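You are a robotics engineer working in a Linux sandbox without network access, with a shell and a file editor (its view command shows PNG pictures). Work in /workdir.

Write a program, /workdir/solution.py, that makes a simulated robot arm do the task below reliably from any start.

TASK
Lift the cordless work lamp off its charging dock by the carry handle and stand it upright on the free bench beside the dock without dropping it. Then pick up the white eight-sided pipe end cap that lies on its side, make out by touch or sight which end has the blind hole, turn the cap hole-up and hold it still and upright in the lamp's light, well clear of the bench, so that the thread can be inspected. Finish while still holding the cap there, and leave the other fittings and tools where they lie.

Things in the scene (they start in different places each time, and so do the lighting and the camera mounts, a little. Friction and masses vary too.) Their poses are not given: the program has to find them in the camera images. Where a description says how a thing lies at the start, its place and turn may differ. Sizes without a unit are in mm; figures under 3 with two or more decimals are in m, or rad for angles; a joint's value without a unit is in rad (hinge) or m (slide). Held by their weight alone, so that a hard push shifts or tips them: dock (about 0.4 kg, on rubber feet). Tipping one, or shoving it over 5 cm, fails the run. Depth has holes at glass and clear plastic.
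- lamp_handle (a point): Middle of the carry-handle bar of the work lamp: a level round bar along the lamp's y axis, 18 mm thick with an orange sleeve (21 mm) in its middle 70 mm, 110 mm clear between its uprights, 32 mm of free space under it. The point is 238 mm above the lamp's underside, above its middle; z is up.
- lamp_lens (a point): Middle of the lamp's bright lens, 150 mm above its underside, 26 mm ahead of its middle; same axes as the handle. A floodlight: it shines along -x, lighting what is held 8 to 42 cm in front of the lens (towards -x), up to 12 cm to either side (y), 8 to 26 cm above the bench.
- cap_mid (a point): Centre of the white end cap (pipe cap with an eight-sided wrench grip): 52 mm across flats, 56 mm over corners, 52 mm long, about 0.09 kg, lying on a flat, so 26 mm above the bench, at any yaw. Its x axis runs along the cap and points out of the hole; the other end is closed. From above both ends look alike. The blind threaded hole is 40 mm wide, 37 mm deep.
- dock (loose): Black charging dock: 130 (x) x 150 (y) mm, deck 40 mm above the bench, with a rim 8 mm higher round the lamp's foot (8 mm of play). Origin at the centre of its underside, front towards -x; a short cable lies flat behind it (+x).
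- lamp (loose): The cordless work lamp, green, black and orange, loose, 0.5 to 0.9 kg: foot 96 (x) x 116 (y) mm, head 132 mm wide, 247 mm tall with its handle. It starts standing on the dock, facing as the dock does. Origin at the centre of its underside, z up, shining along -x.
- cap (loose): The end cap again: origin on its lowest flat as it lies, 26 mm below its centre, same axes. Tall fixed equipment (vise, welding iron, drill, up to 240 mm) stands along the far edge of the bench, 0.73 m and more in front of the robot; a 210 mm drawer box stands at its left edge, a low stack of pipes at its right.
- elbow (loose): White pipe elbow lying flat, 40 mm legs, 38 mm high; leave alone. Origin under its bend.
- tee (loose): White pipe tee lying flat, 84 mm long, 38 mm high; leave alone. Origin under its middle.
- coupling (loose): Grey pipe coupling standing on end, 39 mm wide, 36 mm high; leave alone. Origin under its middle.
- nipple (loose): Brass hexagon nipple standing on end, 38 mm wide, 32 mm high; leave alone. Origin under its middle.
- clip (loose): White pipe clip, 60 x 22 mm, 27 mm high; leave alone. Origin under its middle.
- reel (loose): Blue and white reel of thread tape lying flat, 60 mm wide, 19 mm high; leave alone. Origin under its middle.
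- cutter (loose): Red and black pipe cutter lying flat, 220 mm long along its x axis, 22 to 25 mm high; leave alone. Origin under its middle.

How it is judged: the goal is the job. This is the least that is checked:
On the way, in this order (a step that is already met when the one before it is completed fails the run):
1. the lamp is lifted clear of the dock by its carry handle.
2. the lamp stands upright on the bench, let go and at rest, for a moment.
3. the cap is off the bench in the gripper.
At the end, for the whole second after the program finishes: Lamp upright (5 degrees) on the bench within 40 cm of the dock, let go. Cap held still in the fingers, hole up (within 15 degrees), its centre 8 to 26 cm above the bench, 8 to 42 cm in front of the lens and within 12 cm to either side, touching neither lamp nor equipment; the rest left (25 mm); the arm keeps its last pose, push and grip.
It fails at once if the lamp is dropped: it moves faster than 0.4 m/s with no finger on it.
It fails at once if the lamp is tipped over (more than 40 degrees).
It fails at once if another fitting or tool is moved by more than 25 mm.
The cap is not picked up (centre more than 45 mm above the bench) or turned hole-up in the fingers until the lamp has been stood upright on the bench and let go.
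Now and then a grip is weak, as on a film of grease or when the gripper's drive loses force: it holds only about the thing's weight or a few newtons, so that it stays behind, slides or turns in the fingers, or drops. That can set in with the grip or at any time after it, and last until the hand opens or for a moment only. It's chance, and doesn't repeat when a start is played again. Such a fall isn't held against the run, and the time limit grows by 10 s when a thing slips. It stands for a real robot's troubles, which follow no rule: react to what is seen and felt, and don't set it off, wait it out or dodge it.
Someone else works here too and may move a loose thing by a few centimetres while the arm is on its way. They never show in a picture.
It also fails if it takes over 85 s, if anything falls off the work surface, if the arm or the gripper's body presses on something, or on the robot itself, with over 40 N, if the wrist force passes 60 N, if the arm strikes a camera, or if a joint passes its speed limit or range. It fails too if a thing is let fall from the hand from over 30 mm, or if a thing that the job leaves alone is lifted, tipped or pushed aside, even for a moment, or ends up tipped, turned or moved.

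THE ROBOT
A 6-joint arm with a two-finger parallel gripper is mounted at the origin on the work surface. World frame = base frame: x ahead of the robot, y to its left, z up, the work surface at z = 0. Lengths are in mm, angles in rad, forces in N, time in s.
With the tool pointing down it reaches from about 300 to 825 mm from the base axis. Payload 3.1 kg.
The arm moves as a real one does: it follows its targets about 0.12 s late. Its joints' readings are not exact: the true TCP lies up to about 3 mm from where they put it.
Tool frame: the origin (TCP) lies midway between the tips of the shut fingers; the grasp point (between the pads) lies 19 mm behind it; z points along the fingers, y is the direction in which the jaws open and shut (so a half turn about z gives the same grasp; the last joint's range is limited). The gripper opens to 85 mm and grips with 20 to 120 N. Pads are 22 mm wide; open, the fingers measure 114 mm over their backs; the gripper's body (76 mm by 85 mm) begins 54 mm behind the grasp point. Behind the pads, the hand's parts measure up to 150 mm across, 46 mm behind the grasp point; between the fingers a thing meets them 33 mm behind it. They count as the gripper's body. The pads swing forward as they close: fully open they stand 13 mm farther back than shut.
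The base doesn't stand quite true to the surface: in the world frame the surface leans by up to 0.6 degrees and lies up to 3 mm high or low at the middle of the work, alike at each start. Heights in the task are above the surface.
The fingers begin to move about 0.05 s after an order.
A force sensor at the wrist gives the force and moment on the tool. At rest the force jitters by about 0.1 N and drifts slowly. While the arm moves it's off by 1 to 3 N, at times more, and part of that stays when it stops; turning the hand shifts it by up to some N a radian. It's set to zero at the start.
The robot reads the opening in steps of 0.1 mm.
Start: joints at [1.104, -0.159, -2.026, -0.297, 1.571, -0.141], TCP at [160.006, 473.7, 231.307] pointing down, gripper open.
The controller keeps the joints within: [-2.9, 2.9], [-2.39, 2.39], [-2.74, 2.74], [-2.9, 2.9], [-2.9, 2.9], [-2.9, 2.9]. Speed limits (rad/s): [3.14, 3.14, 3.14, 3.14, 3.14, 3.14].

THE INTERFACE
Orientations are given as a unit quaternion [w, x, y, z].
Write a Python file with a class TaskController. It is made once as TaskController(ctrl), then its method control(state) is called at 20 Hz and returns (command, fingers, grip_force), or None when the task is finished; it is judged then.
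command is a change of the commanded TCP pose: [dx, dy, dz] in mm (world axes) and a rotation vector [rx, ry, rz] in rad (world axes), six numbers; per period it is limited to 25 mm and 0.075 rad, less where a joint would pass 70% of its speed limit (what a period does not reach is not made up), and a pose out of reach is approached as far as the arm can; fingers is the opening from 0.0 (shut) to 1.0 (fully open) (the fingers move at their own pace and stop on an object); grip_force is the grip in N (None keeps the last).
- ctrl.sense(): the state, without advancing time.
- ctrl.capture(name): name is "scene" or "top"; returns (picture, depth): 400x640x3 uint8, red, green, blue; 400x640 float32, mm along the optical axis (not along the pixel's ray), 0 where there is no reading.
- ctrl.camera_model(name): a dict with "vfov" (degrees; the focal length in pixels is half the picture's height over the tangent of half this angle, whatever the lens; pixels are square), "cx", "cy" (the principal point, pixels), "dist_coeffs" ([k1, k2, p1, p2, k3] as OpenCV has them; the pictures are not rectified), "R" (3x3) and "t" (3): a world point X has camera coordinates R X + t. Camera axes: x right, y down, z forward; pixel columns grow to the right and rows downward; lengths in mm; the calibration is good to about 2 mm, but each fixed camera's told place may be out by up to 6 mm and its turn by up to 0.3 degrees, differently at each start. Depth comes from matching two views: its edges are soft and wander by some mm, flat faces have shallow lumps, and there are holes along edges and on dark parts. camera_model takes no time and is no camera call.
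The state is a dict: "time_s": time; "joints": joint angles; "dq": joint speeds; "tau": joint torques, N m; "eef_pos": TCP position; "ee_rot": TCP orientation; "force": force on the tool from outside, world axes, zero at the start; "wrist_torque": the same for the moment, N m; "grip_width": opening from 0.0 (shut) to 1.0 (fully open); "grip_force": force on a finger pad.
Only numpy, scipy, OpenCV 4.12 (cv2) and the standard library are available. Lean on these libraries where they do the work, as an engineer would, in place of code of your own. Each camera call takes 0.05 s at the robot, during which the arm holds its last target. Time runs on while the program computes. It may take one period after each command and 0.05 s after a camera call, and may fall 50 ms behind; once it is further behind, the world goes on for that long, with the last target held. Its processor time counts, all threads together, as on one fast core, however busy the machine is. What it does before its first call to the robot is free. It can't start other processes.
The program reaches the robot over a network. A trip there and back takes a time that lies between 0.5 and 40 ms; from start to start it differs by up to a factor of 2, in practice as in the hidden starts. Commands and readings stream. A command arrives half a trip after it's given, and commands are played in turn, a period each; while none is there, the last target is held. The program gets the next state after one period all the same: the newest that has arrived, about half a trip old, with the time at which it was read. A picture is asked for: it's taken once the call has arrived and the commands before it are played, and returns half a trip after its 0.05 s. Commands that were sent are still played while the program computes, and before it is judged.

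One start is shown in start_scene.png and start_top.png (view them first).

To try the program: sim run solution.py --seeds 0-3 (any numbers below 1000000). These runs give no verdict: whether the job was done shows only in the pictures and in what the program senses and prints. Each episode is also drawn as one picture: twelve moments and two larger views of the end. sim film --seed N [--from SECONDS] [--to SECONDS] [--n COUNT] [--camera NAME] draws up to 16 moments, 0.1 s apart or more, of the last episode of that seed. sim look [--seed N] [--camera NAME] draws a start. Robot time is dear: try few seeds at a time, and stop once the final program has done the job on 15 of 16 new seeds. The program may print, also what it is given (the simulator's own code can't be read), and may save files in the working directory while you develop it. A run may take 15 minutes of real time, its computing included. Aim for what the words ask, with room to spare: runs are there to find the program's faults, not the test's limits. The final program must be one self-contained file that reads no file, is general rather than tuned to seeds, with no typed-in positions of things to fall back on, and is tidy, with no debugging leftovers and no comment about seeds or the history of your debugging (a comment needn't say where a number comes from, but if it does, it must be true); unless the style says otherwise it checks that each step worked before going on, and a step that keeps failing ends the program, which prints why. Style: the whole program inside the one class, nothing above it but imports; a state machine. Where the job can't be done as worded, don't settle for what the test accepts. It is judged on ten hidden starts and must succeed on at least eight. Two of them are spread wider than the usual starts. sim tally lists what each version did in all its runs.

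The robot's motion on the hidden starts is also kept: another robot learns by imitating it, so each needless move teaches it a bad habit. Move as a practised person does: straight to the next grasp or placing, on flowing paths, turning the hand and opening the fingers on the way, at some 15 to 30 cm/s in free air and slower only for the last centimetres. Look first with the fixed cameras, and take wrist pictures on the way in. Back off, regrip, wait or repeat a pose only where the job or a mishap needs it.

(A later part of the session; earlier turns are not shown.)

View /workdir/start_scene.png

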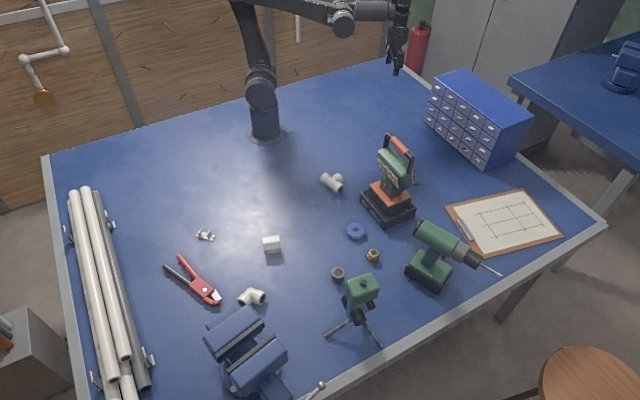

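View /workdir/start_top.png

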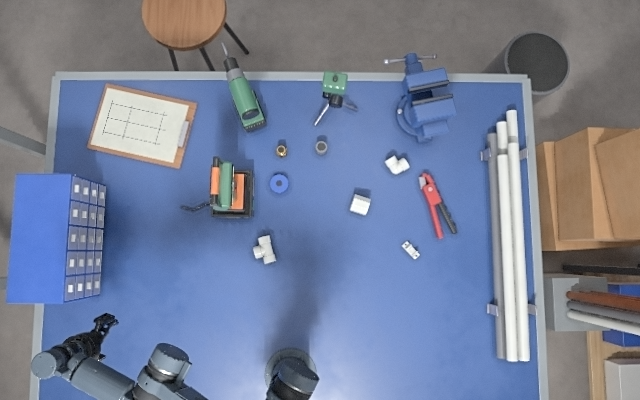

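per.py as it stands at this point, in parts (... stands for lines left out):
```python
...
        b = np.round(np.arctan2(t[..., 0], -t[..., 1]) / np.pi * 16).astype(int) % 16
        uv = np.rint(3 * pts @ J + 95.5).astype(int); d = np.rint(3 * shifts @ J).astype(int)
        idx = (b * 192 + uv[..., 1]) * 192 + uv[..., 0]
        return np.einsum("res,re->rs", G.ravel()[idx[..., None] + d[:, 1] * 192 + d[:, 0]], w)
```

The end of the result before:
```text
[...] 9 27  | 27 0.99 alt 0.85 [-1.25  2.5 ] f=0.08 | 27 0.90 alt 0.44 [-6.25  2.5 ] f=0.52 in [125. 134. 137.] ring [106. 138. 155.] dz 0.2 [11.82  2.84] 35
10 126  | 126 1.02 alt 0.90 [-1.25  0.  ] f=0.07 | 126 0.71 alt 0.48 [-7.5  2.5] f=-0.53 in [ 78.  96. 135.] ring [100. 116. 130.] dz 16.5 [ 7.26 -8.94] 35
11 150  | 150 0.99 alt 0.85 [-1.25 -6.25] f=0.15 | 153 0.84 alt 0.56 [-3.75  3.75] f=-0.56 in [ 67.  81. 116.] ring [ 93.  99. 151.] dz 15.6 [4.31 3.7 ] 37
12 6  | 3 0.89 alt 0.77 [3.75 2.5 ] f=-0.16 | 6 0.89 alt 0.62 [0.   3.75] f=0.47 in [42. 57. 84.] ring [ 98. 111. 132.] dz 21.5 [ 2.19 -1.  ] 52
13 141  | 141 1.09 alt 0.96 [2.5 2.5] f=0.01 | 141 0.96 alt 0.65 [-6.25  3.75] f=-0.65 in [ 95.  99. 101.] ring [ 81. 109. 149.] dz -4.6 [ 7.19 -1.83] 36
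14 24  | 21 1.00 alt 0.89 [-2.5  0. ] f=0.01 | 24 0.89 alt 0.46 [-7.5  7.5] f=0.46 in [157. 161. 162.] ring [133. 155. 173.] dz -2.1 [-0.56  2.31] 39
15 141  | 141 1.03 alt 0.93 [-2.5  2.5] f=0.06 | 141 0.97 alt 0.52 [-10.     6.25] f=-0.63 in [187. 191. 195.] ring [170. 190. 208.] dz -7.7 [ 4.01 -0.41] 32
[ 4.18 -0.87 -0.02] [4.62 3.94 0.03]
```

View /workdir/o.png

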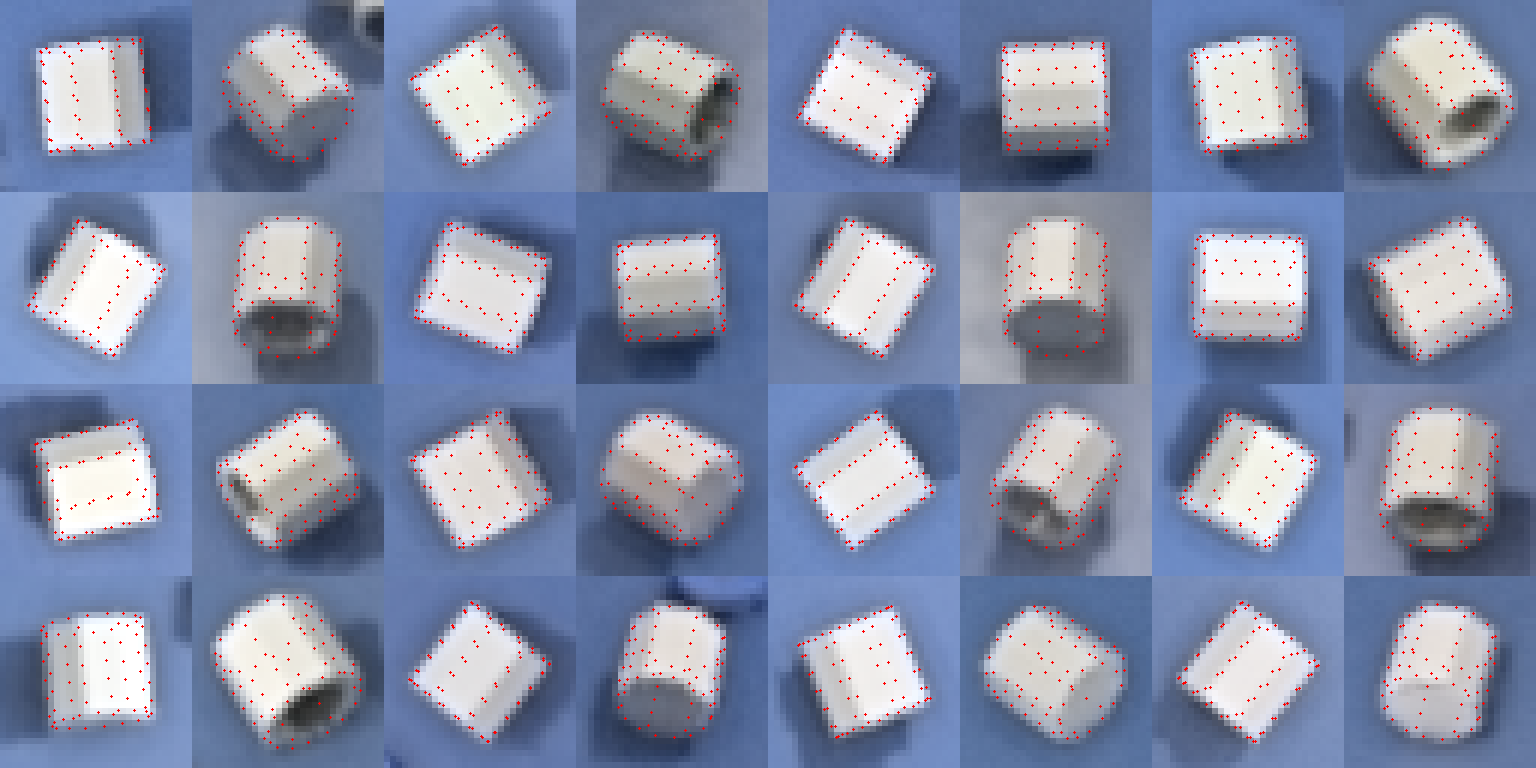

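```bash
cd /workdir; cat > solution.py <<'E'
from types import SimpleNamespace

import cv2
import numpy as np
from scipy.spatial import cKDTree
from scipy.spatial.transform import Rotation


class TaskController:
    """Stands the work lamp beside its dock, then holds the end cap hole-up in its light.

    A state machine: each state is a generator that yields one command a period and returns the
    name of the next state. Lengths are in mm, angles in rad, forces in N.

    An arm posture is (x, y, z, pitch, q5, q6): the TCP, the slope of the link after joint 4, and the
    last two joints. Paths that are straight in postures stay clear of the wrist's singularity.
    """

    PERIOD = 0.05
    UP = np.array([0.0, 0.0, 1.0])
    MAX_TRIES = 5

    # The arm and its cell.
    START_JOINTS = np.array([1.104, -0.159, -2.026, -0.297, 1.571, -0.141])
    JOINT_LIMITS = np.array([2.9, 2.39, 2.74, 2.9, 2.9, 2.9])
    SHOULDER, SIDE, UPPER_ARM, FOREARM, WRIST, HAND = 234.23, 70.29, 338.05, 356.35, 207.65, 232.51
    FLANGE = np.array([[0.0, -1, 0], [0, 0, -1], [1, 0, 0]])
    BENCH_SLOPE, BENCH_LEVEL = np.array([0.0, -0.006]), 1.5
    STROKE, PAD_BACK = 85.0, 19.0
    SPEED, ACCELERATION = 280.0, 800.0

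    # The things.
    HANDLE_HEIGHT, DECK_HEIGHT, SLEEVE_WIDTH = 238.0, 40.0, 21.0
    LENS_HEIGHT, LENS_AHEAD = 150.0, 26.0
    CAP_HALF, CAP_CORNER = 26.0, 28.14
    LAMP_GRIP, CAP_GRIP = 100.0, 60.0
    HANDLE_DEPTH = 26.0  # how far the fingertips reach below the middle of the bar

    # ------------------------------------------------------------------ state machine

    def __init__(self, ctrl):
        self.ctrl = ctrl
        self.cap_model = self.cap_edges()
        self.cameras = {name: self.make_camera(ctrl.camera_model(name)) for name in ("top", "scene")}
        q = self.START_JOINTS
        self.posture = np.r_[self.skeleton(q[None]).tcp[0], q[1] - q[2] + q[3], q[4:]]
        self.opening, self.grip = self.STROKE, self.LAMP_GRIP
        self.sensed = self.lamp = self.dock = self.cap = self.held = self.grasp = self.spot = None
        self.clutter = self.flat_things = self.obstacles = self.unloaded = None
        self.cap_disturbed = False
        self.failures = {}
        self.states = {state.__name__: state for state in (
            self.survey, self.find_lamp, self.reach_lamp, self.grip_lamp, self.carry_lamp, self.release_lamp,
            self.find_cap, self.reach_cap, self.grip_cap, self.show_cap_end, self.turn_cap, self.inspect_cap,
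            self.put_cap_back)}
        self.running = self.survey()

    def control(self, state):
        self.sensed = state
        while True:
            try:
                return next(self.running)
            except StopIteration as ended:
                if ended.value is None:
                    return None
                self.running = self.states[ended.value]()

    def retry(self, state, why):
        """The state to go on with after a mishap, or None if the same mishap keeps coming back."""
        self.failures[why] = self.failures.get(why, 0) + 1
        if self.failures[why] >= self.MAX_TRIES:
            print(f"Giving up: {why}.")
            return None
        print(f"{self.sensed['time_s']:.1f} s: {why}; going on with {state}.")
        return state

    # ------------------------------------------------------------------ states: the lamp

    def survey(self):
        """Level both cameras on the bench, and find the lamp on its dock."""
        yield self.command(self.posture)
        views = self.look("top", "scene", level=True)
        self.lamp = self.see_lamp(views)
        if self.lamp is None:
            return self.retry("survey", "the lamp's handle is not to be seen")
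        self.lamp.facing *= self.cable_side(views[0], self.lamp)
        self.dock = SimpleNamespace(at=self.lamp.at.copy(), facing=self.lamp.facing.copy())
        self.cap = self.see_cap(views)
        self.map_bench(views)
        return "reach_lamp"

    def find_lamp(self):
        """After a mishap: let go, rise off the handle and see where the lamp stands."""
        yield from self.open_hand(self.STROKE)
        clear = self.lamp.at[2] + 90 - self.posture[2]
        if clear > 5:
            yield from self.follow(self.path([self.posture, self.shifted(self.posture, clear * self.UP)]))
        yield from self.settle()
        views = self.look("top", "scene")
        lamp = self.see_lamp(views)
        if lamp is None:
            return self.retry("find_lamp", "the lamp is not seen standing upright")
        self.lamp = lamp
        self.map_bench(views)
        if not lamp.docked and self.spot is not None and np.linalg.norm(lamp.at[:2] - self.spot.at[:2]) < 40:
            return "find_cap"
        return "reach_lamp"

    def reach_lamp(self):
        self.spot = self.choose_spot()
        if self.spot is None:
            return self.retry("find_lamp", "no free bench beside the dock")
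        self.grasp = self.handle_grasp()
        above = self.shifted(self.grasp, 100 * self.UP)
        points = [self.posture, above, self.grasp]
        distance = np.linalg.norm(above[:2] - self.posture[:2])
        if distance > 180:
            via = above + (self.posture - above) * 130 / distance
            via[2] = above[2] - 10
            points.insert(1, via)
        path = self.path(points, blend=55, slow=25)
        last_look = np.flatnonzero(np.linalg.norm(path[:, :3] - self.grasp[:3], axis=1) < 62)[0]
        self.opening, self.grip = 70.0, self.LAMP_GRIP
        if (yield from self.follow(path[:last_look], self.bump_guard(20))):
            return self.retry("find_lamp", "the hand bumped into something on its way to the lamp")
        seen = self.see_lamp(self.look("scene"))
        if seen is None or np.linalg.norm(seen.at - self.lamp.at) > 7 or seen.facing @ self.lamp.facing < 0.99:
            return self.retry("find_lamp", "the lamp is no longer where it was")
        if (yield from self.follow(path[last_look:], self.bump_guard(12))):
            return self.retry("find_lamp", "the fingers struck the lamp")
        return "grip_lamp"

    def grip_lamp(self):
        yield from self.settle()
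        self.unloaded = self.sensed["force"].copy()
        yield from self.close_hand()
        if not self.holds(self.SLEEVE_WIDTH):
            return self.retry("find_lamp", "the fingers did not close on the handle")
        return "carry_lamp"

    def carry_lamp(self):
        """Lift the lamp over the dock's rim, carry it low and lower it until the bench takes its weight."""
        turn = Rotation.from_rotvec(self.UP * self.angle_between(self.lamp.facing, self.spot.facing))
        landing = self.posture_for(self.spot.at - self.HANDLE_DEPTH * self.UP,
                                   turn.as_matrix() @ self.rotation(self.posture))
        lifted = self.shifted(self.posture, 42 * self.UP)
        over = landing.copy()
        over[2] = lifted[2]
        path = self.path([self.posture, lifted, over, self.shifted(landing, -10 * self.UP)],
                         blend=[18, 60], slow=20, creep=25, speed=200)
        lowering = np.flatnonzero(np.linalg.norm(path[:, :2] - landing[:2], axis=1) < 25)[0]

        def lost():
            return not self.holds(self.SLEEVE_WIDTH)

        def landed():
            return self.sensed["force"][2] > self.unloaded[2] + 1.0

        bumped = self.bump_guard(25)
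        if (yield from self.follow(path[:lowering], lambda: lost() or bumped())):
            return self.retry("find_lamp", "the lamp slipped or caught on something")
        stopped = yield from self.follow(path[lowering:], lambda: lost() or landed())
        if lost() or not stopped:
            return self.retry("find_lamp", "the lamp's landing was not felt")
        return "release_lamp"

    def release_lamp(self):
        self.lamp = SimpleNamespace(at=self.spot.at, facing=self.spot.facing, docked=False, bias=self.lamp.bias)
        yield from self.wait(0.1)
        yield from self.open_hand(70.0, enough=30.0)
        return "find_cap"

    # ------------------------------------------------------------------ states: the cap

    def find_cap(self):
        views = self.look("top", "scene")
        cap = self.see_cap(views)
        if cap is None:
            yield from self.stand_aside()
            return self.retry("find_cap", "the cap is not to be seen")
        self.cap = cap
        self.map_bench(views)
        self.grasp = self.choose_cap_grasp()
        if self.grasp is None:
            yield from self.stand_aside()
            return self.retry("find_cap", "there is no room to grasp the cap")
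        return "reach_cap"

    def reach_cap(self):
        grasp = self.grasp
        path = self.path(grasp.route, blend=grasp.blend, slow=25)
        last_look = np.flatnonzero(np.linalg.norm(path[:, :3] - grasp.posture[:3], axis=1) > 68)
        last_look = last_look[-1] + 1 if len(last_look) else 0
        self.opening, self.grip = grasp.opening, self.CAP_GRIP
        if (yield from self.follow(path[:last_look], self.bump_guard(20))):
            yield from self.back_off(40)
            return self.retry("find_cap", "the hand bumped into something on its way to the cap")
        view, = self.look("scene")
        if not self.cap_unmoved(view):
            yield from self.settle()
            return self.retry("find_cap", "the cap is no longer where it was")
        lamp = self.see_lamp([view])
        if lamp is not None and np.linalg.norm(lamp.at - self.lamp.at) > 15:
            self.lamp = lamp
        if (yield from self.follow(path[last_look:], self.bump_guard(10))):
            self.cap_disturbed = True
            yield from self.back_off(90)
            return self.retry("find_cap", "the fingers struck something at the cap")
        return "grip_cap"

    def grip_cap(self):
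        yield from self.settle()
        yield from self.close_hand()
        self.cap_disturbed = True
        if not self.holds(2 * self.CAP_HALF):
            yield from self.open_hand(self.grasp.opening)
            yield from self.back_off(90)
            return self.retry("find_cap", "the fingers did not close on the cap's flats")
        self.held = self.grasp.held
        return "turn_cap" if self.held.hole_known else "show_cap_end"

    def show_cap_end(self):
        """The cap lay side-on to the cameras: swing an end into view while lifting it."""
        route = self.choose_showing()
        if route is None:
            return self.retry("put_cap_back", "there is no room to show the cap's end")
        if not (yield from self.carry_cap(route)):
            return self.retry("find_cap", "the cap slipped out")
        seen = self.see_held_cap(self.look("scene"))
        if seen is None or not seen.hole_known:
            return self.retry("put_cap_back", "the cap's hole could not be made out")
        self.held = seen
        return "turn_cap"

    def turn_cap(self):
        hold = self.choose_hold(self.posture, self.held)
        if hold is None:
            return self.retry("put_cap_back", "this grip cannot turn the hole up")
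        if not (yield from self.carry_cap(hold.route)):
            return self.retry("find_cap", "the cap slipped out")
        return "inspect_cap"

    def inspect_cap(self):
        """Make sure by sight that the cap is hole-up and in the light."""
        views = self.look("top", "scene")
        seen = self.see_held_cap(views)
        yield self.command(self.posture)
        if not self.holds(2 * self.CAP_HALF):
            yield from self.open_hand(self.STROKE)
            return self.retry("find_cap", "the cap slipped out")
        if seen is None:
            return self.retry("inspect_cap", "the cap is not seen in the fingers")
        lamp = self.see_lamp(views)
        if lamp is not None:
            self.lamp = lamp
        self.held = seen
        rotation = self.rotation(self.posture)
        tilt = np.arccos(np.clip((rotation @ seen.axis)[2], -1, 1))
        if tilt > np.radians(8):
            return self.retry("turn_cap", "the cap has turned in the fingers")
        if not self.in_light(self.posture[:3] + rotation @ seen.centre):
            return self.retry("turn_cap", "the cap is not in the light")
        print(f"Done: the cap is held hole-up in the lamp's light, {np.degrees(tilt):.0f} degrees off upright.")
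        return None

    def put_cap_back(self):
        """Lay the cap down for a better grip."""
        route = self.choose_lay_down()
        if route is None:
            return self.retry("put_cap_back", "there is no room to lay the cap down")
        path = self.path(route, blend=40, slow=25, creep=25)
        lowering = np.flatnonzero(path[:, 2] > path[-1, 2] + 35)
        lowering = lowering[-1] if len(lowering) else 0
        if not (yield from self.follow(path[:lowering], lambda: not self.holds(2 * self.CAP_HALF))):
            yield from self.follow(path[lowering:], self.bump_guard(5))
        yield from self.open_hand(76.0)
        yield from self.back_off(100)
        return "find_cap"

    # ------------------------------------------------------------------ motion

    def command(self, posture):
        turn = Rotation.from_matrix(self.rotation(posture) @ self.rotation(self.posture).T).as_rotvec()
        step = np.r_[posture[:3] - self.posture[:3], turn]
        self.posture = posture
        return step, self.opening / self.STROKE, self.grip

    def follow(self, path, guard=None):
        """Play a path. If the guard trips, stop where the hand is and return True."""
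        played = [self.posture]
        for posture in path:
            yield self.command(posture)
            played.append(posture)
            if guard is not None and guard():
                recent = played[:-5:-1]
                reached = np.argmin([np.linalg.norm(p[:3] - self.sensed["eef_pos"]) for p in recent])
                for earlier in recent[1:reached + 1]:
                    yield self.command(earlier)
                return True
        return False

    def bump_guard(self, limit):
        before = self.sensed["force"].copy()
        return lambda: np.linalg.norm(self.sensed["force"] - before) > limit

    def wait(self, seconds):
        for _ in range(round(seconds / self.PERIOD)):
            yield self.command(self.posture)

    def settle(self):
        for _ in range(8):
            yield self.command(self.posture)
            if np.linalg.norm(self.sensed["eef_pos"] - self.posture[:3]) < 2 and abs(self.sensed["dq"]).max() < 0.05:
                return

    def width(self):
        return self.sensed["grip_width"] * self.STROKE

    def holds(self, size):
        return abs(self.width() - size) < 6

    def close_hand(self):
        self.opening = 0.0
        for period in range(30):
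            before = self.width()
            yield self.command(self.posture)
            if abs(self.width() - before) < 0.3 and (period > 8 or self.sensed["grip_force"] > 0.5 * self.grip):
                return

    def open_hand(self, opening, enough=None):
        self.opening = opening
        for _ in range(20):
            yield self.command(self.posture)
            if self.width() > (enough or opening - 4):
                return

    def back_off(self, distance):
        away = -distance * self.rotation(self.posture)[:, 2]
        yield from self.follow(self.path([self.posture, self.shifted(self.posture, away)]))
        yield from self.settle()

    def stand_aside(self):
        """Take the hand up and towards the lamp, out of both cameras' view of the bench."""
        high = self.shifted(self.posture, max(self.lamp.at[2] + 80 - self.posture[2], 1) * self.UP)
        aside = np.r_[self.lamp.at[:2], high[2], np.pi / 2, np.pi / 2, self.posture[5]]
        if np.linalg.norm(aside - self.posture) > 10:
            yield from self.follow(self.path([self.posture, high, aside], blend=40), self.bump_guard(20))
        yield from self.settle()

    def carry_cap(self, route):
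        """Move with the cap in hand; False, with the hand opened, if it is lost on the way."""
        lost = yield from self.follow(self.path(route, blend=45), lambda: not self.holds(2 * self.CAP_HALF))
        if lost:
            yield from self.open_hand(self.STROKE)
            if self.posture[2] < 100:
                yield from self.back_off(110 - self.posture[2])
            yield from self.wait(0.5)
        else:
            yield from self.settle()
        return not lost

    @staticmethod
    def shifted(posture, offset):
        return posture + np.r_[offset, 0, 0, 0]

    @staticmethod
    def rounded(points, blend, count):
        """A polyline of postures with its corners rounded, `count` samples to each piece."""
        points = np.array(points)
        scale = np.array([1, 1, 1, 100, 100, 100])
        t = np.linspace(0, 1, count + 1)[1:, None]
        pieces = [points[:1]]
        for k, radius in enumerate(np.broadcast_to(blend, len(points) - 2), 1):
            corner, ends = points[k], []
            for other, outer in ((points[k - 1], k == 1), (points[k + 1], k == len(points) - 2)):
                length = np.linalg.norm((other - corner) * scale) + 1e-9
                ends.append(corner + (other - corner) * min(radius / length, 0.8 if outer else 0.5))
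            pieces.append((1 - t) * pieces[-1][-1] + t * ends[0])
            pieces.append((1 - t) ** 2 * ends[0] + 2 * t * (1 - t) * corner + t ** 2 * ends[1])
        pieces.append((1 - t) * pieces[-1][-1] + t * points[-1])
        return np.vstack(pieces)

    def path(self, points, blend=0, slow=0, creep=60, speed=SPEED):
        """One posture a period through the points, creeping over the last `slow` mm."""
        line = self.rounded(points, blend, 60)
        line = line[np.r_[True, abs(np.diff(line, axis=0)).max(1) > 1e-6]]
        if len(line) < 3:
            return line
        q = self.joints(line)
        rotations = Rotation.from_matrix(self.skeleton(q).rotation)
        steps = np.max([np.linalg.norm(np.diff(line[:, :3], axis=0), axis=1),
                        230 * (rotations[1:] * rotations[:-1].inv()).magnitude(),
                        165 * abs(np.diff(q, axis=0)).max(1)], axis=0)
        s = np.r_[0, np.cumsum(steps)]
        heading = np.diff(line[:, :3], axis=0) / steps[:, None]
        bend = np.linalg.norm(np.diff(heading, axis=0), axis=1) / (0.5 * (steps[1:] + steps[:-1]))
        limit = np.minimum(speed ** 2, np.r_[0, 1.5 * self.ACCELERATION / (bend + 1e-9), 0])
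        limit[s[-1] - s < slow] = np.minimum(limit[s[-1] - s < slow], creep ** 2)
        ramp = 2 * self.ACCELERATION * s
        v = np.sqrt(np.minimum(np.minimum.accumulate(limit - ramp) + ramp,
                               np.minimum.accumulate((limit + ramp)[::-1])[::-1] - ramp).clip(0))
        t = np.r_[0, np.cumsum(2 * steps / (v[1:] + v[:-1]))]
        ticks = np.linspace(0, t[-1], int(np.ceil(t[-1] / self.PERIOD)) + 1)[1:]
        return np.column_stack([np.interp(ticks, t, column) for column in line.T])

    # ------------------------------------------------------------------ kinematics

    def joints(self, postures):
        """Joint angles, elbow up; NaN out of reach."""
        x, y, z, pitch, q5, q6 = np.atleast_2d(postures).T
        side = self.SIDE - self.HAND * np.cos(q5)
        with np.errstate(invalid="ignore"):
            out = np.sqrt(x * x + y * y - side * side)
            r = out - self.WRIST * np.sin(pitch) - self.HAND * np.sin(q5) * np.cos(pitch)
            h = z - self.SHOULDER - self.WRIST * np.cos(pitch) + self.HAND * np.sin(q5) * np.sin(pitch)
            a, b = self.UPPER_ARM, self.FOREARM
            elbow = np.arccos((r * r + h * h - a * a - b * b) / (2 * a * b))
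        q2 = np.arctan2(r, h) - np.arctan2(b * np.sin(elbow), a + b * np.cos(elbow))
        return np.c_[np.arctan2(y, x) - np.arctan2(side, out), q2, -elbow, pitch - q2 - elbow, q5, q6]

    def skeleton(self, q):
        """Where the joints are, and the hand's pose, for rows of joint angles."""
        out = np.c_[np.cos(q[:, 0]), np.sin(q[:, 0]), np.zeros(len(q))]
        side = np.cross(self.UP, out)
        slopes = np.cumsum(q[:, 1:4] * [1, -1, 1], axis=1)
        links = np.sin(slopes)[..., None] * out[:, None] + np.cos(slopes)[..., None] * self.UP
        places = self.SHOULDER * self.UP + np.cumsum(
            links * np.array([self.UPPER_ARM, self.FOREARM, self.WRIST])[:, None], axis=1)
        rotation = (Rotation.from_euler("ZY", np.c_[q[:, 0], slopes[:, 2]])
                    * Rotation.from_euler("ZY", q[:, 4:] * [1, -1])).as_matrix() @ self.FLANGE
        return SimpleNamespace(side=side, elbow=places[:, 0], wrist=places[:, 1], knuckle=places[:, 2],
                               rotation=rotation,
                               tcp=places[:, 2] + self.SIDE * side + self.HAND * rotation[..., 2])

    def rotation(self, posture):
        return self.skeleton(self.joints(posture)).rotation[0]

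    def posture_for(self, tcp, rotation):
        """The posture(s) that give the hand the pose(s)."""
        knuckle = tcp - self.HAND * rotation[..., 2]
        q1 = np.arctan2(knuckle[..., 1], knuckle[..., 0]) - np.arcsin(
            np.minimum(self.SIDE / np.linalg.norm(knuckle[..., :2], axis=-1), 1))
        local = Rotation.from_rotvec(-q1[..., None] * self.UP).as_matrix() @ rotation
        pitch = np.arctan2(local[..., 0, 2], local[..., 2, 2]) % (2 * np.pi) - np.pi / 2
        q5 = np.arccos(np.clip(-local[..., 1, 2], -1, 1))
        q6 = np.arctan2(-local[..., 1, 0], -local[..., 1, 1])
        return np.concatenate([tcp, np.stack([pitch, q5, q6], axis=-1)], axis=-1)

    def reachable(self, postures):
        q = self.joints(postures)
        return (abs(q) < self.JOINT_LIMITS - 0.08).all(1) & (q[:, 2] < -0.4) & (np.sin(q[:, 4]) > 0.33)

    def spheres(self, postures):
        """Centres and radii of spheres that cover the arm; the first eight are the hand's."""
        k = self.skeleton(self.joints(postures))
        shoulder = self.SHOULDER * self.UP
        balls = [(k.tcp + y * k.rotation[..., 1] - back * k.rotation[..., 2], radius) for y, back, radius in (
            (-36, 22, 20), (36, 22, 20), (-44, 72, 32), (44, 72, 32), (0, 108, 50), (0, 155, 45), (0, 200, 38),
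            (0, 265, 40))]
        balls += [(k.wrist + t * (k.knuckle - k.wrist) + 70 * k.side, 38) for t in (1, 0.7, 0.35)]
        balls += [(k.wrist + y * k.side, 48) for y in (-25, 20, 65)]
        balls += [(k.elbow + t * (k.wrist - k.elbow) + 12 * k.side, 42) for t in (0.8, 0.6, 0.4, 0.2)]
        balls += [(k.elbow + y * k.side, 60) for y in (25, 125)]
        balls += [(shoulder + t * (k.elbow - shoulder) + 80 * k.side, 50) for t in (0.75, 0.5, 0.25, 0)]
        balls += [(z * self.UP + 0 * k.side, 70) for z in (60, 140, 234)]
        return np.stack([centre for centre, _ in balls], axis=1), np.array([radius for _, radius in balls])

    def clearance(self, postures):
        """The least gap between the arm and the bench, the things on it, or itself."""
        if not self.reachable(postures).all():
            return -np.inf
        centres, radii = self.spheres(postures)
        moving = centres[:, :20]
        things = self.obstacles.query(moving, distance_upper_bound=120)[0] - radii[:20]
        bench = self.height(moving[:, 2:]) - radii[2:20]
        itself = np.linalg.norm(centres[:, :7, None] - centres[:, None, 14:], axis=-1) - radii[:7, None] - radii[14:]
        return min(things.min(), bench.min(), itself.min())

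    def hidden(self, postures, points, eye, spread, first=2):
        """How deep the arm cuts into the line of sight, `spread` mm wide, from each point to an eye."""
        centres, radii = self.spheres(postures)
        sight = eye - points
        sight /= np.linalg.norm(sight, axis=-1, keepdims=True)
        offsets = centres[:, first:] - points[:, None]
        along = np.einsum("nsk,nk->ns", offsets, sight).clip(0)
        miss = np.linalg.norm(offsets - along[..., None] * sight[:, None], axis=-1) - radii[first:]
        return np.where(along > 0, spread - miss, 0).clip(0).max(1)

    def effort(self, start, postures):
        """Roughly the seconds that a move takes."""
        change = np.atleast_2d(postures) - start
        return np.linalg.norm(change / [280, 280, 280, 1.2, 1.2, 1.5], axis=1)

    # ------------------------------------------------------------------ planning

    def bench_z(self, points):
        return points[..., :2] @ self.BENCH_SLOPE + self.BENCH_LEVEL

    def height(self, points):
        return points[..., 2] - self.bench_z(points)

    def at_height(self, points, height):
        return np.concatenate([points[..., :2], (self.bench_z(points) + height)[..., None]], axis=-1)

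    @staticmethod
    def grid(*axes):
        return np.stack(np.meshgrid(*axes, indexing="ij"), axis=-1).reshape(-1, len(axes)).astype(float)

    def frame(self, facing):
        """Rows: ahead, to the left, up."""
        return np.array([facing, np.cross(self.UP, facing), self.UP])

    @staticmethod
    def angle_between(a, b):
        return np.arctan2(np.cross(a, b)[2], a[:2] @ b[:2])

    def handle_grasp(self):
        tcp = self.lamp.at - self.HANDLE_DEPTH * self.UP
        options = np.array([self.posture_for(tcp, np.c_[np.cross(jaw, -self.UP), jaw, -self.UP])
                            for jaw in (self.lamp.facing, -self.lamp.facing)])
        return options[np.argmin(abs(options[:, 5]))]

    def choose_spot(self):
        """The nearest free bench beside the dock, out of the arm's way, and which way the lamp should face."""
        start = self.lamp.at[:2]
        work = self.cap.centre[:2] if self.cap is not None else (self.dock.at + 400 * self.dock.facing)[:2]
        towards = work / np.linalg.norm(work)
        cable = self.dock.at + self.grid(range(-190, -60, 20), (-40, 0, 40), (0,)) @ self.frame(self.dock.facing)
        dock = self.dock.at + self.grid(range(-65, 66, 13), range(-75, 76, 15), (0,)) @ self.frame(self.dock.facing)
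        others = self.clutter[cKDTree(dock[:, :2]).query(self.clutter[:, :2])[0] > 25]
        things = cKDTree(np.vstack([others[:, :2], work]))
        spots = self.dock.at[:2] + self.grid(*[range(-320, 321, 10)] * 2)
        radius = np.linalg.norm(spots, axis=1)
        spots = spots[(radius > 330) & (radius < 720) & (np.linalg.norm(spots - self.dock.at[:2], axis=1) < 320)]
        spots = spots[cKDTree(np.vstack([dock, cable, self.flat_things])[:, :2]).query(spots)[0] > 105]
        spots = spots[things.query(spots)[0] > 105]
        if not len(spots):
            return None
        on_the_way = np.min([things.query(start + t * (spots - start))[0] for t in (0.4, 0.6, 0.8)], axis=0)
        off_line = abs(spots @ [-towards[1], towards[0]])
        cost = (np.linalg.norm(spots - start, axis=1) + 2 * (140 - things.query(spots)[0]).clip(0)
                + 4 * (95 - on_the_way).clip(0) + 1.5 * (300 - off_line).clip(0))
        spot = spots[np.argmin(cost)]
        wanted = self.angle_between(self.lamp.facing, np.r_[420 * towards - spot, 0])
        turn = Rotation.from_rotvec(self.UP * (wanted - np.clip(wanted, -0.15, 0.15)))
        return SimpleNamespace(at=self.at_height(spot, self.HANDLE_HEIGHT), facing=turn.apply(self.lamp.facing))

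    def in_light(self, point):
        ahead, aside, _ = self.frame(self.lamp.facing) @ (point - self.lamp.at)
        return 110 < ahead - self.LENS_AHEAD < 390 and abs(aside) < 90 and 110 < self.height(point) < 235

    def choose_cap_grasp(self):
        """The grasp across two flats that leads to the hole-up hold with the least motion."""
        cap = self.cap
        if cap.standing:
            jaws = Rotation.from_rotvec(np.outer(np.arange(8) * np.pi / 4, self.UP)).apply(cap.flat)
            tilts = [0.75]
        else:
            jaws, tilts = [cap.flat, -cap.flat], [0, -0.4, 0.4]
        options = []
        for jaw in jaws:
            for tilt in tilts:
                along = np.sin(tilt) * np.cross(self.UP, jaw) - np.cos(tilt) * self.UP
                rotation = np.c_[np.cross(jaw, along), jaw, along]
                stand_off = 2 + 0.8 * self.CAP_HALF * (np.cos(tilt) + abs(np.sin(tilt)) - 1)
                held = SimpleNamespace(axis=cap.axis @ rotation, hole_known=cap.hole_known,
                                       centre=np.array([0, 0, stand_off - self.PAD_BACK]))
                posture = self.posture_for(cap.centre - rotation @ held.centre, rotation)
                if not self.reachable([posture, self.shifted(posture, -90 * along)]).all():
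                    continue
                opening, room = self.finger_room(posture)
                if room < 0:
                    continue
                cost = self.effort(self.posture, posture)[0] + abs(tilt) + 0.3 * max(10 - room, 0)
                signs = [1] if cap.hole_known else [1, -1]
                for sign in signs:
                    hold = self.choose_hold(posture, SimpleNamespace(axis=sign * held.axis, centre=held.centre))
                    cost += (hold.cost if hold is not None else 15) / len(signs)
                options.append(SimpleNamespace(cost=cost, posture=posture, held=held, opening=opening, along=along))
        for grasp in sorted(options, key=lambda option: option.cost):
            grasp.route, grasp.blend = self.route_to(grasp)
            if grasp.route is not None:
                return grasp
        return None

    def finger_room(self, posture):
        """The opening to come down with, and the gap that it leaves to the cap's neighbours."""
        near = self.clutter[np.linalg.norm(self.clutter - posture[:3], axis=1) < 200]
        local = abs((near - posture[:3]) @ self.rotation(posture) - [0, 0, -150])
        for opening in (82.0, 74.0, 66.0):
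            fingers = np.linalg.norm((local - [13, opening / 2 + 15, 145]).clip(0), axis=1)
            body = np.linalg.norm((local - [20, 75, 90]).clip(0), axis=1)
            room = np.minimum(fingers, body).min(initial=50) - 1
            if room > 10:
                break
        return opening, room

    def route_to(self, grasp):
        """From here to a grasp: up off the lamp's handle if need be, then across and down along the fingers."""
        start, blend = [self.posture], []
        above = self.shifted(grasp.posture, -100 * grasp.along)
        if np.linalg.norm(self.posture[:2] - self.lamp.at[:2]) < 60 and self.posture[2] < self.lamp.at[2] + 40:
            start.append(np.r_[self.posture[:2], self.lamp.at[2] + 60, self.posture[3:]])
            blend.append(35)
        elif self.effort(self.posture, above)[0] < 0.3 and self.height(self.posture[:3]) > 65:
            above = self.shifted(grasp.posture, -70 * grasp.along)
        for share in (0.3, 0.6, 0.9) if blend else (0, 0.3, 0.6, 0.9):
            via = start[-1] + share * (above - start[-1])
            via[2] = start[-1][2] if blend else max(start[-1][2], 150 + 150 * share)
            route = start + [via] * (share > 0) + [above, grasp.posture]
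            radii = blend + [90] * (share > 0) + [40]
            line = self.rounded(route[:-1], radii[:-1], 6)
            away = np.linalg.norm(line[:, :2] - self.lamp.at[:2], axis=1) > 60
            if (self.reachable(line).all() and self.clearance(line[away]) > 12
                    and self.clearance(grasp.posture) > -15):
                return route, radii
        return None, None

    def lift_route(self, start, goal):
        """From a grasp on the bench, first straight up past the fittings."""
        rise = 100 - self.height(start[:3])
        return [start, self.shifted(start, rise * self.UP), goal] if rise > 10 else [start, goal]

    def choose_hold(self, start, held):
        """The hole-up posture in the light that is nearest, well lit, and in the cameras' view."""
        level = Rotation.align_vectors([self.UP], [held.axis])[0]
        rotations = (Rotation.from_rotvec(np.outer(np.arange(36) * np.pi / 18, self.UP)) * level).as_matrix()
        places = self.grid((150, 200, 250, 300, 350), (-55, 0, 55), (150, 195))
        centres = self.at_height(self.lamp.at + (places + [self.LENS_AHEAD, 0, 0]) @ self.frame(self.lamp.facing),
                                 places[:, 2])
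        place, turn = self.grid(range(len(places)), range(len(rotations))).astype(int).T
        postures = self.posture_for(centres[place] - rotations[turn] @ held.centre, rotations[turn])
        usable = self.reachable(postures)
        if not usable.any():
            return None
        postures, centres, places = postures[usable], centres[place[usable]], places[place[usable]]
        lens = self.at_height(self.lamp.at + self.LENS_AHEAD * self.lamp.facing, self.LENS_HEIGHT)
        balls, radii = self.spheres(postures)
        cost = (self.effort(start, postures)
                + abs(places - [230, 0, self.LENS_HEIGHT]) @ [0.002, 0.004, 0.003]
                + 0.15 * self.hidden(postures, centres, lens, 15)
                + 0.06 * self.hidden(postures, centres + 26 * self.UP, self.cameras["top"].eye, 35, first=7)
                + 0.015 * self.hidden(postures, centres, self.cameras["scene"].eye, 25)
                + 0.2 * (60 - (self.height(balls[:, :14]) - radii[:14]).min(1)).clip(0))
        for k in np.argsort(cost)[:25]:
            route = self.lift_route(start, postures[k])
            if self.clearance(postures[k]) > 30 and self.clearance(np.linspace(route[-2], route[-1], 9)[1:]) > 15:
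                return SimpleNamespace(route=route, cost=cost[k])
        return None

    def choose_showing(self):
        """A lift, on the way to the light, that swings one end of the cap towards the oblique camera."""
        rotation = self.rotation(self.posture)
        here = self.posture[:3] + rotation @ self.held.centre
        light = self.lamp.at + 280 * self.lamp.facing
        eye = self.cameras["scene"].eye
        holds = [self.choose_hold(self.posture, SimpleNamespace(axis=sign * self.held.axis, centre=self.held.centre))
                 for sign in (1, -1)]
        options = []
        for share, yaw in self.grid((0.15, 0.4), np.radians(np.arange(-90, 91, 10))):
            centre = self.at_height(here + share * (light - here), 135)
            turned = Rotation.from_rotvec(yaw * self.UP).as_matrix() @ rotation
            posture = self.posture_for(centre - turned @ self.held.centre, turned)
            axis = turned @ self.held.axis
            exposure = axis @ (eye - centre) / np.linalg.norm(eye - centre)
            if abs(exposure) > 0.42 and self.reachable(posture)[0]:
                end = centre + np.sign(exposure) * self.CAP_HALF * axis
                cost = (self.effort(self.posture, posture)[0] + 0.2 * self.hidden(posture, end[None], eye, 15)[0]
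                        + sum(0.5 * self.effort(posture, hold.route[-1])[0] for hold in holds if hold is not None))
                options.append((cost, self.lift_route(self.posture, posture)))
        for _, route in sorted(options, key=lambda option: option[0]):
            if self.clearance(np.linspace(route[-2], route[-1], 5)[1:]) > 15:
                return route
        return None

    def choose_lay_down(self):
        """A route that ends with the cap on free bench, on its side if the grip allows it."""
        axis, down = self.held.axis, np.array([-self.held.axis[2], 0, self.held.axis[0]])
        down = down * np.sign(down[2]) if abs(down[2]) > 0.6 else axis * np.sign(axis[2])
        level = Rotation.align_vectors([-self.UP], [down])[0]
        rotations = (Rotation.from_rotvec(np.outer(np.arange(24) * np.pi / 12, self.UP)) * level).as_matrix()
        spots = self.cap.centre[:2] + self.grid(*[range(-200, 201, 25)] * 2)
        spots = spots[(cKDTree(self.obstacles.data[:, :2]).query(spots)[0] > 85)
                      & (abs(np.linalg.norm(spots, axis=1) - 480) < 130)]
        spot, turn = self.grid(range(len(spots)), range(len(rotations))).astype(int).T
        centres = self.at_height(spots, self.CAP_HALF)[spot]
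        postures = self.posture_for(centres - rotations[turn] @ self.held.centre, rotations[turn])
        sight = self.cameras["scene"].eye - centres
        exposure = abs(np.sum(sight * (rotations[turn] @ axis), axis=1)) / np.linalg.norm(sight, axis=1)
        cost = self.effort(self.posture, postures) + 5 * (0.45 - exposure).clip(0)
        cost[~self.reachable(postures)] = np.inf
        for k in np.argsort(cost)[:60]:
            above = self.shifted(postures[k], 80 * self.UP)
            route = self.lift_route(self.posture, above)
            if self.clearance(postures[k]) > 3 and self.clearance(np.linspace(route[-2], above, 8)[1:]) > 12:
                return route + [self.shifted(postures[k], -8 * self.UP)]
        return None

    # ------------------------------------------------------------------ vision: cameras and bench

    @staticmethod
    def make_camera(model):
        focal = 200 / np.tan(np.radians(model["vfov"]) / 2)
        matrix = np.array([[focal, 0, model["cx"]], [0, focal, model["cy"]], [0, 0, 1]])
        lens, rotation = np.array(model["dist_coeffs"], float), np.array(model["R"], float)
        pixels = np.mgrid[:400, :640][::-1].reshape(2, -1).T.astype(np.float32)
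        rays = cv2.convertPointsToHomogeneous(cv2.undistortPoints(pixels[:, None], matrix, lens))
        return SimpleNamespace(matrix=matrix, lens=lens, rotation=rotation, eye=-rotation.T @ model["t"],
                               rays=(rays[:, 0] @ rotation.astype(np.float32)).reshape(400, 640, 3))

    def level_camera(self, camera, depth):
        """Correct a camera's told tilt and height so that it sees the bench where it is."""
        points = (camera.eye + camera.rays[::3, ::3] * depth[::3, ::3, None]).reshape(-1, 3)
        points = points[(abs(points - [425, 0, 0]) < [325, 480, 25]).all(1)]
        for band in (12, 7, 6):
            terms = np.c_[points[:, :2], np.ones(len(points))]
            plane = np.linalg.lstsq(terms, points[:, 2], rcond=None)[0]
            points = points[abs(terms @ plane - points[:, 2]) < band]
        turn = Rotation.from_rotvec(np.cross([*-plane[:2], 1], [*-self.BENCH_SLOPE, 1])).as_matrix()
        camera.eye = camera.eye - self.UP * self.height(camera.eye + turn @ (points.mean(0) - camera.eye))
        camera.rotation = camera.rotation @ turn.T
        camera.rays = camera.rays @ turn.T.astype(np.float32)

    @staticmethod
    def project(camera, points):
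        local = (np.reshape(points, (-1, 3)) - camera.eye) @ camera.rotation.T
        return cv2.projectPoints(local, np.zeros(3), np.zeros(3), camera.matrix, camera.lens)[0][:, 0]

    def sample(self, view, image, points):
        pixels = self.project(view.camera, points).astype(np.float32)
        return cv2.remap(image, pixels[None], None, cv2.INTER_LINEAR)[0]

    def look(self, *names, level=False):
        views = []
        for name, (rgb, depth) in [(name, self.ctrl.capture(name)) for name in names]:
            camera = self.cameras[name]
            if level:
                self.level_camera(camera, depth)
            rise = camera.rays @ np.r_[-self.BENCH_SLOPE, 1].astype(np.float32)
            filled = np.where(depth > 0, depth, cv2.medianBlur(depth, 3))
            step = cv2.morphologyEx(filled, cv2.MORPH_GRADIENT, np.ones((3, 3), np.uint8))
            views.append(SimpleNamespace(
                name=name, camera=camera, rgb=rgb, hsv=cv2.cvtColor(rgb, cv2.COLOR_RGB2HSV), depth=depth,
                height=np.float32(self.height(camera.eye)) + rise * depth, solid=(depth > 0) & (step < 30)))
        return views

    @staticmethod
    def points(view, mask):
        return view.camera.eye + view.camera.rays[mask] * view.depth[mask][:, None]

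    @staticmethod
    def blobs(mask, least):
        _, labels, stats, _ = cv2.connectedComponentsWithStats(mask.astype(np.uint8))
        for k in np.flatnonzero(stats[1:, cv2.CC_STAT_AREA] >= least) + 1:
            x, y, width, height, _ = stats[k]
            rows, columns = np.nonzero(labels[y:y + height, x:x + width] == k)
            yield rows + y, columns + x

    @staticmethod
    def orange(view):
        return cv2.inRange(view.hsv, (3, 70, 90), (20, 255, 255)) > 0

    @staticmethod
    def thinned(points, cell):
        keys = np.floor(points / cell).astype(np.int64) @ [1 << 24, 1 << 12, 1]
        return points[np.unique(keys, return_index=True)[1]]

    def map_bench(self, views):
        """Everything that stands on the bench, as points, but for the arm, the lamp and the cap."""
        top = views[0]
        raised = [cv2.erode((view.solid & (view.height > 13) & (view.height < 330)).astype(np.uint8),
                            np.ones((3, 3), np.uint8)) > 0 for view in views]
        points = np.vstack([self.points(view, mask) for view, mask in zip(views, raised)])
        points = self.thinned(points[(abs(points[:, :2] - [480, 0]) < [480, 750]).all(1)], 10)
        centres, radii = self.spheres(self.posture)
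        on_arm = np.zeros(len(points), bool)
        for near in cKDTree(points).query_ball_point(centres[0], radii + 35):
            on_arm[near] = True
        keep = ~on_arm & (np.linalg.norm(points[:, :2] - self.lamp.at[:2], axis=1) > 100)
        if self.clutter is not None:
            before = self.clutter
            unseen = self.sample(top, top.height, before) > self.height(before) + 60
            points, keep = np.vstack([points, before[unseen]]), np.r_[keep, np.ones(unseen.sum(), bool)]
        if self.cap is not None:
            keep &= np.linalg.norm(points[:, :2] - self.cap.centre[:2], axis=1) > 46
        self.clutter = points[keep]
        self.flat_things = self.thinned(self.points(top, top.solid & (abs(top.height) < 13) & self.orange(top)), 15)
        lamp = np.vstack([self.grid((-28, 28), range(-66, 67, 22), range(-150, 11, 20)),
                          self.grid((-48, 0, 48), (-58, 0, 58), (-220, -195))])
        self.obstacles = cKDTree(np.vstack([self.clutter, self.lamp.at + lamp @ self.frame(self.lamp.facing)]))

    # ------------------------------------------------------------------ vision: the lamp

    def see_sleeve(self, view):
        """The handle's orange sleeve in one view: its middle, its direction, and whether it is at dock height."""
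        high = (view.depth > 0) & (abs(view.height - 260) < 55)
        edge = (view.depth == 0) & (cv2.dilate(high.astype(np.uint8), np.ones((5, 5), np.uint8)) > 0)
        for pixels in self.blobs(self.orange(view) & (high | edge), 50):
            if high[pixels].sum() < 15:
                continue
            top = np.percentile(view.height[pixels][high[pixels]], 75)
            docked = top > self.HANDLE_HEIGHT + self.DECK_HEIGHT / 2 + 5
            level = self.HANDLE_HEIGHT + self.DECK_HEIGHT * docked
            rays, eye = view.camera.rays[pixels], view.camera.eye
            level += self.bench_z(self.points(view, pixels)[high[pixels]].mean(0))
            flat = (eye + rays * ((level - eye[2]) / rays[:, 2:]))[:, :2]
            middle = flat.mean(0)
            spread, axes = np.linalg.eigh(np.cov(flat.T))
            length, width = np.sqrt(12 * spread[::-1])
            if 55 < length < 95 and width < 42 and 250 < np.linalg.norm(middle) < 850:
                return SimpleNamespace(at=np.r_[middle, level], facing=np.r_[axes[:, 0], 0], docked=docked)
        return None

    def see_lamp(self, views):
        """The upright lamp. Each camera's offset from their mean is kept for looks with one camera."""
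        seen = {view.name: self.see_sleeve(view) for view in views}
        seen = {name: sleeve for name, sleeve in seen.items() if sleeve is not None}
        if not seen:
            return None
        best = next(iter(seen.values()))
        if self.lamp is None:
            at = np.mean([sleeve.at for sleeve in seen.values()], axis=0)
            bias = {name: sleeve.at - at for name, sleeve in seen.items()}
            return SimpleNamespace(at=at, facing=best.facing, docked=best.docked, bias=bias)
        at = np.mean([sleeve.at - self.lamp.bias.get(name, 0) for name, sleeve in seen.items()], axis=0)
        return SimpleNamespace(at=at, facing=best.facing * np.sign(best.facing @ self.lamp.facing),
                               docked=best.docked, bias=self.lamp.bias)

    def cable_side(self, view, lamp):
        """+1 if the dock's cable lies behind the lamp as it is taken to face, -1 if ahead of it."""
        value = view.hsv[..., 2]
        thin = cv2.morphologyEx(value, cv2.MORPH_BLACKHAT, np.ones((7, 7), np.uint8))
        cable = ((thin > 0.45 * value) & (abs(view.height) < 12)).astype(np.float32)
        evidence = []
        for sign in (1, -1):
            strip = self.grid(range(-170, -80, 3), range(-45, 46, 3), (0,)) @ self.frame(sign * lamp.facing)
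            hits = self.sample(view, cable, self.at_height(lamp.at + strip, 3)).reshape(30, -1).max(1) > 0.5
            inwards = -np.sign(sign * lamp.facing[1] * lamp.at[1])
            evidence.append(hits.mean() + 0.2 * inwards)
        return 1 if evidence[0] > evidence[1] else -1

    # ------------------------------------------------------------------ vision: the cap

    def cap_edges(self):
        """Points on the cap's edges, each with its edge's direction and the normals of the two faces."""
        angles = np.pi / 4 * np.arange(8)
        flats = np.c_[np.zeros(8), np.cos(angles), np.sin(angles)]
        corners = self.CAP_CORNER * np.c_[np.zeros(8), np.cos(angles + np.pi / 8), np.sin(angles + np.pi / 8)]
        axis, rows = np.array([1.0, 0, 0]), []
        for k in range(8):
            rows += [(corners[k] + t * axis, axis, flats[k], flats[(k + 1) % 8]) for t in (-20, -10, 0, 10, 20)]
            side = corners[k] - corners[k - 1]
            rows += [(corners[k - 1] + t * side + end * self.CAP_HALF * axis, side / np.linalg.norm(side),
                      flats[k], end * axis) for t in (0.25, 0.75) for end in (-1, 1)]
        return np.array(rows).transpose(1, 0, 2)

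    def edge_scores(self, view, centre, rotations, shifts):
        """How well the cap's visible edges lie on the picture's, for each rotation and shift."""
        middle = self.project(view.camera, centre)[0]
        to_pixels = 3 * (self.project(view.camera, centre + np.eye(3)) - middle)
        patch = cv2.getRectSubPix(view.rgb, (64, 64), tuple(middle), patchType=cv2.CV_32F)
        patch = np.log(cv2.resize(patch, None, fx=3, fy=3, interpolation=cv2.INTER_CUBIC).clip(0) + 30)
        gx, gy = (cv2.Sobel(patch, -1, *order, scale=3 / 8) for order in ((1, 0), (0, 1)))
        xx, xy, yy = (product @ np.full(3, 1 / 3, np.float32) for product in (gx * gx, gx * gy, gy * gy))
        angles = (np.arange(16, dtype=np.float32) * np.pi / 16)[:, None, None]
        across = np.sqrt(abs(np.cos(angles) ** 2 * xx + np.sin(2 * angles) * xy + np.sin(angles) ** 2 * yy))
        strength = across - 0.5 * np.roll(across, 8, axis=0)
        strength /= abs(strength) + 0.12

        places, directions, first, second = self.cap_model[:, None] @ rotations.transpose(0, 2, 1)
        sight = view.camera.eye - centre
        first, second, directions = first @ sight, second @ sight, directions @ to_pixels
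        length = np.linalg.norm(directions, axis=-1)
        outline, crease = length * (first * second <= 0), length * (np.minimum(first, second) > 0)
        weights = outline / outline.sum(1, keepdims=True) + 0.7 * crease / crease.sum(1, keepdims=True).clip(9)
        bins = np.rint(np.arctan2(directions[..., 0], -directions[..., 1]) / np.pi * 16).astype(int) % 16
        index = bins * 192 * 192 + np.rint(places @ to_pixels + 95.5).astype(int) @ [1, 192]
        offsets = np.rint(shifts @ to_pixels).astype(int) @ [1, 192]
        return np.einsum("res,re->rs", strength.take(index[..., None] + offsets, mode="clip"), weights)

    def hole_evidence(self, view, centre, rotation):
        """+1 if the hole is at the cap's +x end, -1 if at its -x end, 0 if this view cannot tell."""
        sight = view.camera.eye - centre
        exposure = rotation[:, 0] @ sight / np.linalg.norm(sight)
        if abs(exposure) < 0.25:
            return 0
        end = np.sign(exposure)
        radius, angle = self.grid((4, 9, 14), np.arange(24) * np.pi / 12).T
        disc = centre + np.c_[np.full(len(angle), end * self.CAP_HALF), radius * np.cos(angle),
                              radius * np.sin(angle)] @ rotation.T
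        low, middle, high = np.percentile(self.sample(view, view.rgb[..., 0].astype(np.float32), disc), (10, 50, 90))
        contrast = (high - low) / middle
        depth = cv2.remap(view.depth, self.project(view.camera, disc).astype(np.float32)[None], None,
                          cv2.INTER_NEAREST)[0]
        behind = (depth - (disc - view.camera.eye) @ view.camera.rotation[2])[depth > 0]
        behind = np.median(behind) if len(behind) > 20 else np.nan
        if behind < -25:
            return 0
        if abs(exposure) > 0.8:
            return end if behind > 16 else -end if behind < 8 and contrast < 0.15 else 0
        return end if contrast > 0.3 else -end if contrast < 0.15 else 0

    def cap_tops(self, view):
        """Where there is a small white top at the cap's height, the largest first."""
        white = cv2.inRange(view.hsv, (0, 0, 90), (180, 50, 255)) > 0
        found = []
        for pixels in self.blobs(view.solid & white & (abs(view.height - 2 * self.CAP_HALF) < 11), 25):
            points = self.points(view, pixels)[:, :2]
            middle = points.mean(0)
            if 200 < np.linalg.norm(middle) < 850 and np.linalg.norm(points - middle, axis=1).max() < 50:
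                found.append((len(points), self.at_height(middle, self.CAP_HALF)))
        return [middle for _, middle in sorted(found, key=lambda top: -top[0])]

    def see_cap(self, views):
        """The cap on the bench: on its side or, once it has been handled, perhaps on an end."""
        rotations = Rotation.from_euler("z", np.arange(0, 180, 3), degrees=True).as_matrix()
        if self.cap_disturbed:
            on_end = Rotation.from_euler("ZY", self.grid(range(0, 45, 5), (-90,)), degrees=True).as_matrix()
            rotations = np.vstack([rotations, on_end])
        shifts = self.grid(np.arange(-13.5, 14, 1.5), np.arange(-13.5, 14, 1.5), (0,))
        best, tried = None, []
        for guess in [top for view in views for top in self.cap_tops(view)[:2]]:
            if any(np.linalg.norm(guess - other) < 25 for other in tried):
                continue
            tried.append(guess)
            clear = [view for view in views if self.in_sight(view, guess)]
            if not clear:
                continue
            scores = [self.edge_scores(view, guess, rotations, shifts) for view in clear]
            total = np.mean([score.max(1) for score in scores], axis=0)
            k = np.argmax(total)
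            if total[k] > 0.68 and (best is None or total[k] > best.score):
                best = SimpleNamespace(score=total[k], rotation=rotations[k], views=clear, places={
                    view.name: guess + shifts[np.argmax(score[k])] for view, score in zip(clear, scores)})
        if best is None:
            return None
        if len(best.places) > 1:
            centre = np.mean(list(best.places.values()), axis=0)
            bias = {name: place - centre for name, place in best.places.items()}
        else:
            (name, place), = best.places.items()
            bias = self.cap.bias if self.cap is not None else {view: np.zeros(3) for view in self.cameras}
            centre = place - bias[name]
        hole = np.sign(sum(self.hole_evidence(view, best.places[view.name], best.rotation) for view in best.views))
        return SimpleNamespace(centre=centre, bias=bias, rotation=best.rotation, flat=best.rotation[:, 1],
                               axis=(hole or 1) * best.rotation[:, 0], hole_known=hole != 0,
                               standing=best.rotation[2, 0] > 0.5)

    def in_sight(self, view, centre):
        """Whether a view shows most of a cap at this place, with nothing in front of it."""
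        around = centre + self.grid((-18, 0, 18), (-18, 0, 18), (15,))
        return np.mean(self.sample(view, view.height, around) < self.height(centre) + 55) > 0.7

    def cap_unmoved(self, view):
        shifts = self.grid(np.arange(-12, 13, 2), np.arange(-12, 13, 2), (0,))
        scores = self.edge_scores(view, self.cap.centre + self.cap.bias[view.name], self.cap.rotation[None], shifts)[0]
        return scores.max() > 0.5 and np.linalg.norm(shifts[np.argmax(scores)]) < 5

    def see_held_cap(self, views):
        """The cap in the fingers, in the tool frame: it can only slide along the pads and turn about their normal."""
        hand = Rotation.from_quat(self.sensed["ee_rot"], scalar_first=True).as_matrix()
        expected = self.sensed["eef_pos"] + hand @ self.held.centre
        turns = np.radians(np.arange(-90, 90, 3))
        slope = np.arctan2(-self.held.axis[2], self.held.axis[0])
        in_hand = Rotation.from_euler("y", slope + turns).as_matrix()
        slides = self.grid(np.arange(-15, 16, 1.5), (-3, 0, 3), np.arange(-15, 16, 1.5))
        views = [view for view in views if self.in_sight(view, expected + self.cap.bias[view.name])]
        if not views:
            return None
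        scores = [self.edge_scores(view, expected + self.cap.bias[view.name], hand @ in_hand, slides @ hand.T)
                  for view in views]
        total = np.mean([score.max(1) for score in scores], axis=0)
        k = np.argmax(total - 0.04 * np.minimum(abs(turns) / 0.2, 1))
        if total[k] < 0.4:
            return None
        slid = [slides[np.argmax(score[k])] for score in scores]
        hole = np.sign(sum(self.hole_evidence(view, expected + self.cap.bias[view.name] + hand @ slide,
                                              hand @ in_hand[k]) for view, slide in zip(views, slid)))
        return SimpleNamespace(axis=(hole or 1) * in_hand[k][:, 0], hole_known=hole != 0 or self.held.hole_known,
                               centre=self.held.centre + np.mean(slid, axis=0) * [1, 0, 1])
E
cat > off.py <<'E'
import sys,time
from util import load
import numpy as np
from solution import TaskController as T
from types import SimpleNamespace as NS
np.set_printoptions(precision=2,suppress=True,linewidth=200)
class C:
    def __init__(s,d): s.d=d
    def camera_model(s,n): return s.d[n+'_m']
    def capture(s,n): return s.d[n][0]
def setup(i):
    d=load(i); t=T(C(d)); t.sensed=d['st']; g=t.survey()
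    for _ in g: pass
    return t
if __name__=='__main__':
  for i in range(16):
    t0=time.process_time(); t=setup(i); t1=time.process_time()
    assert np.allclose(t.posture_for(t.posture[:3],t.rotation(t.posture)),t.posture),(t.posture,t.posture_for(t.posture[:3],t.rotation(t.posture)))
    sp=t.choose_spot(); t2=time.process_time()
    print(i,'lamp',t.lamp.at,t.lamp.facing,t.lamp.docked,t.lamp.bias['top'],len(t.lamp.bias),'spot',sp.at,sp.facing,'q6',t.handle_grasp()[5].round(2))
    V=t.look('top','scene'); t.map_bench(V); lam=t.lamp
    t.lamp=NS(at=sp.at,facing=sp.facing,docked=False,bias=lam.bias); t.posture=t.handle_grasp()
    from scipy.spatial import cKDTree
    t.obstacles=cKDTree(np.vstack([t.clutter,sp.at+t.grid((-28, 28), range(-66, 67, 22), range(-230, 11, 20))@t.frame(sp.facing)]))
    t3=time.process_time(); g=t.choose_cap_grasp(); t4=time.process_time()
    print('   cap',t.cap.centre,t.cap.axis,t.cap.hole_known,'grasp',g.posture,g.opening,g.held.axis,len(g.route),round(g.cost,1),np.array([t1-t0,t2-t1,t4-t3]))
    for s in ([1] if t.cap.hole_known else [1,-1]):
        h=t.choose_hold(g.posture,NS(axis=s*g.held.axis,centre=g.held.centre)); print('      hold',None if h is None else (h.route[-1],round(h.cost,1)))
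E
OMP_NUM_THREADS=1 python3 off.py
```

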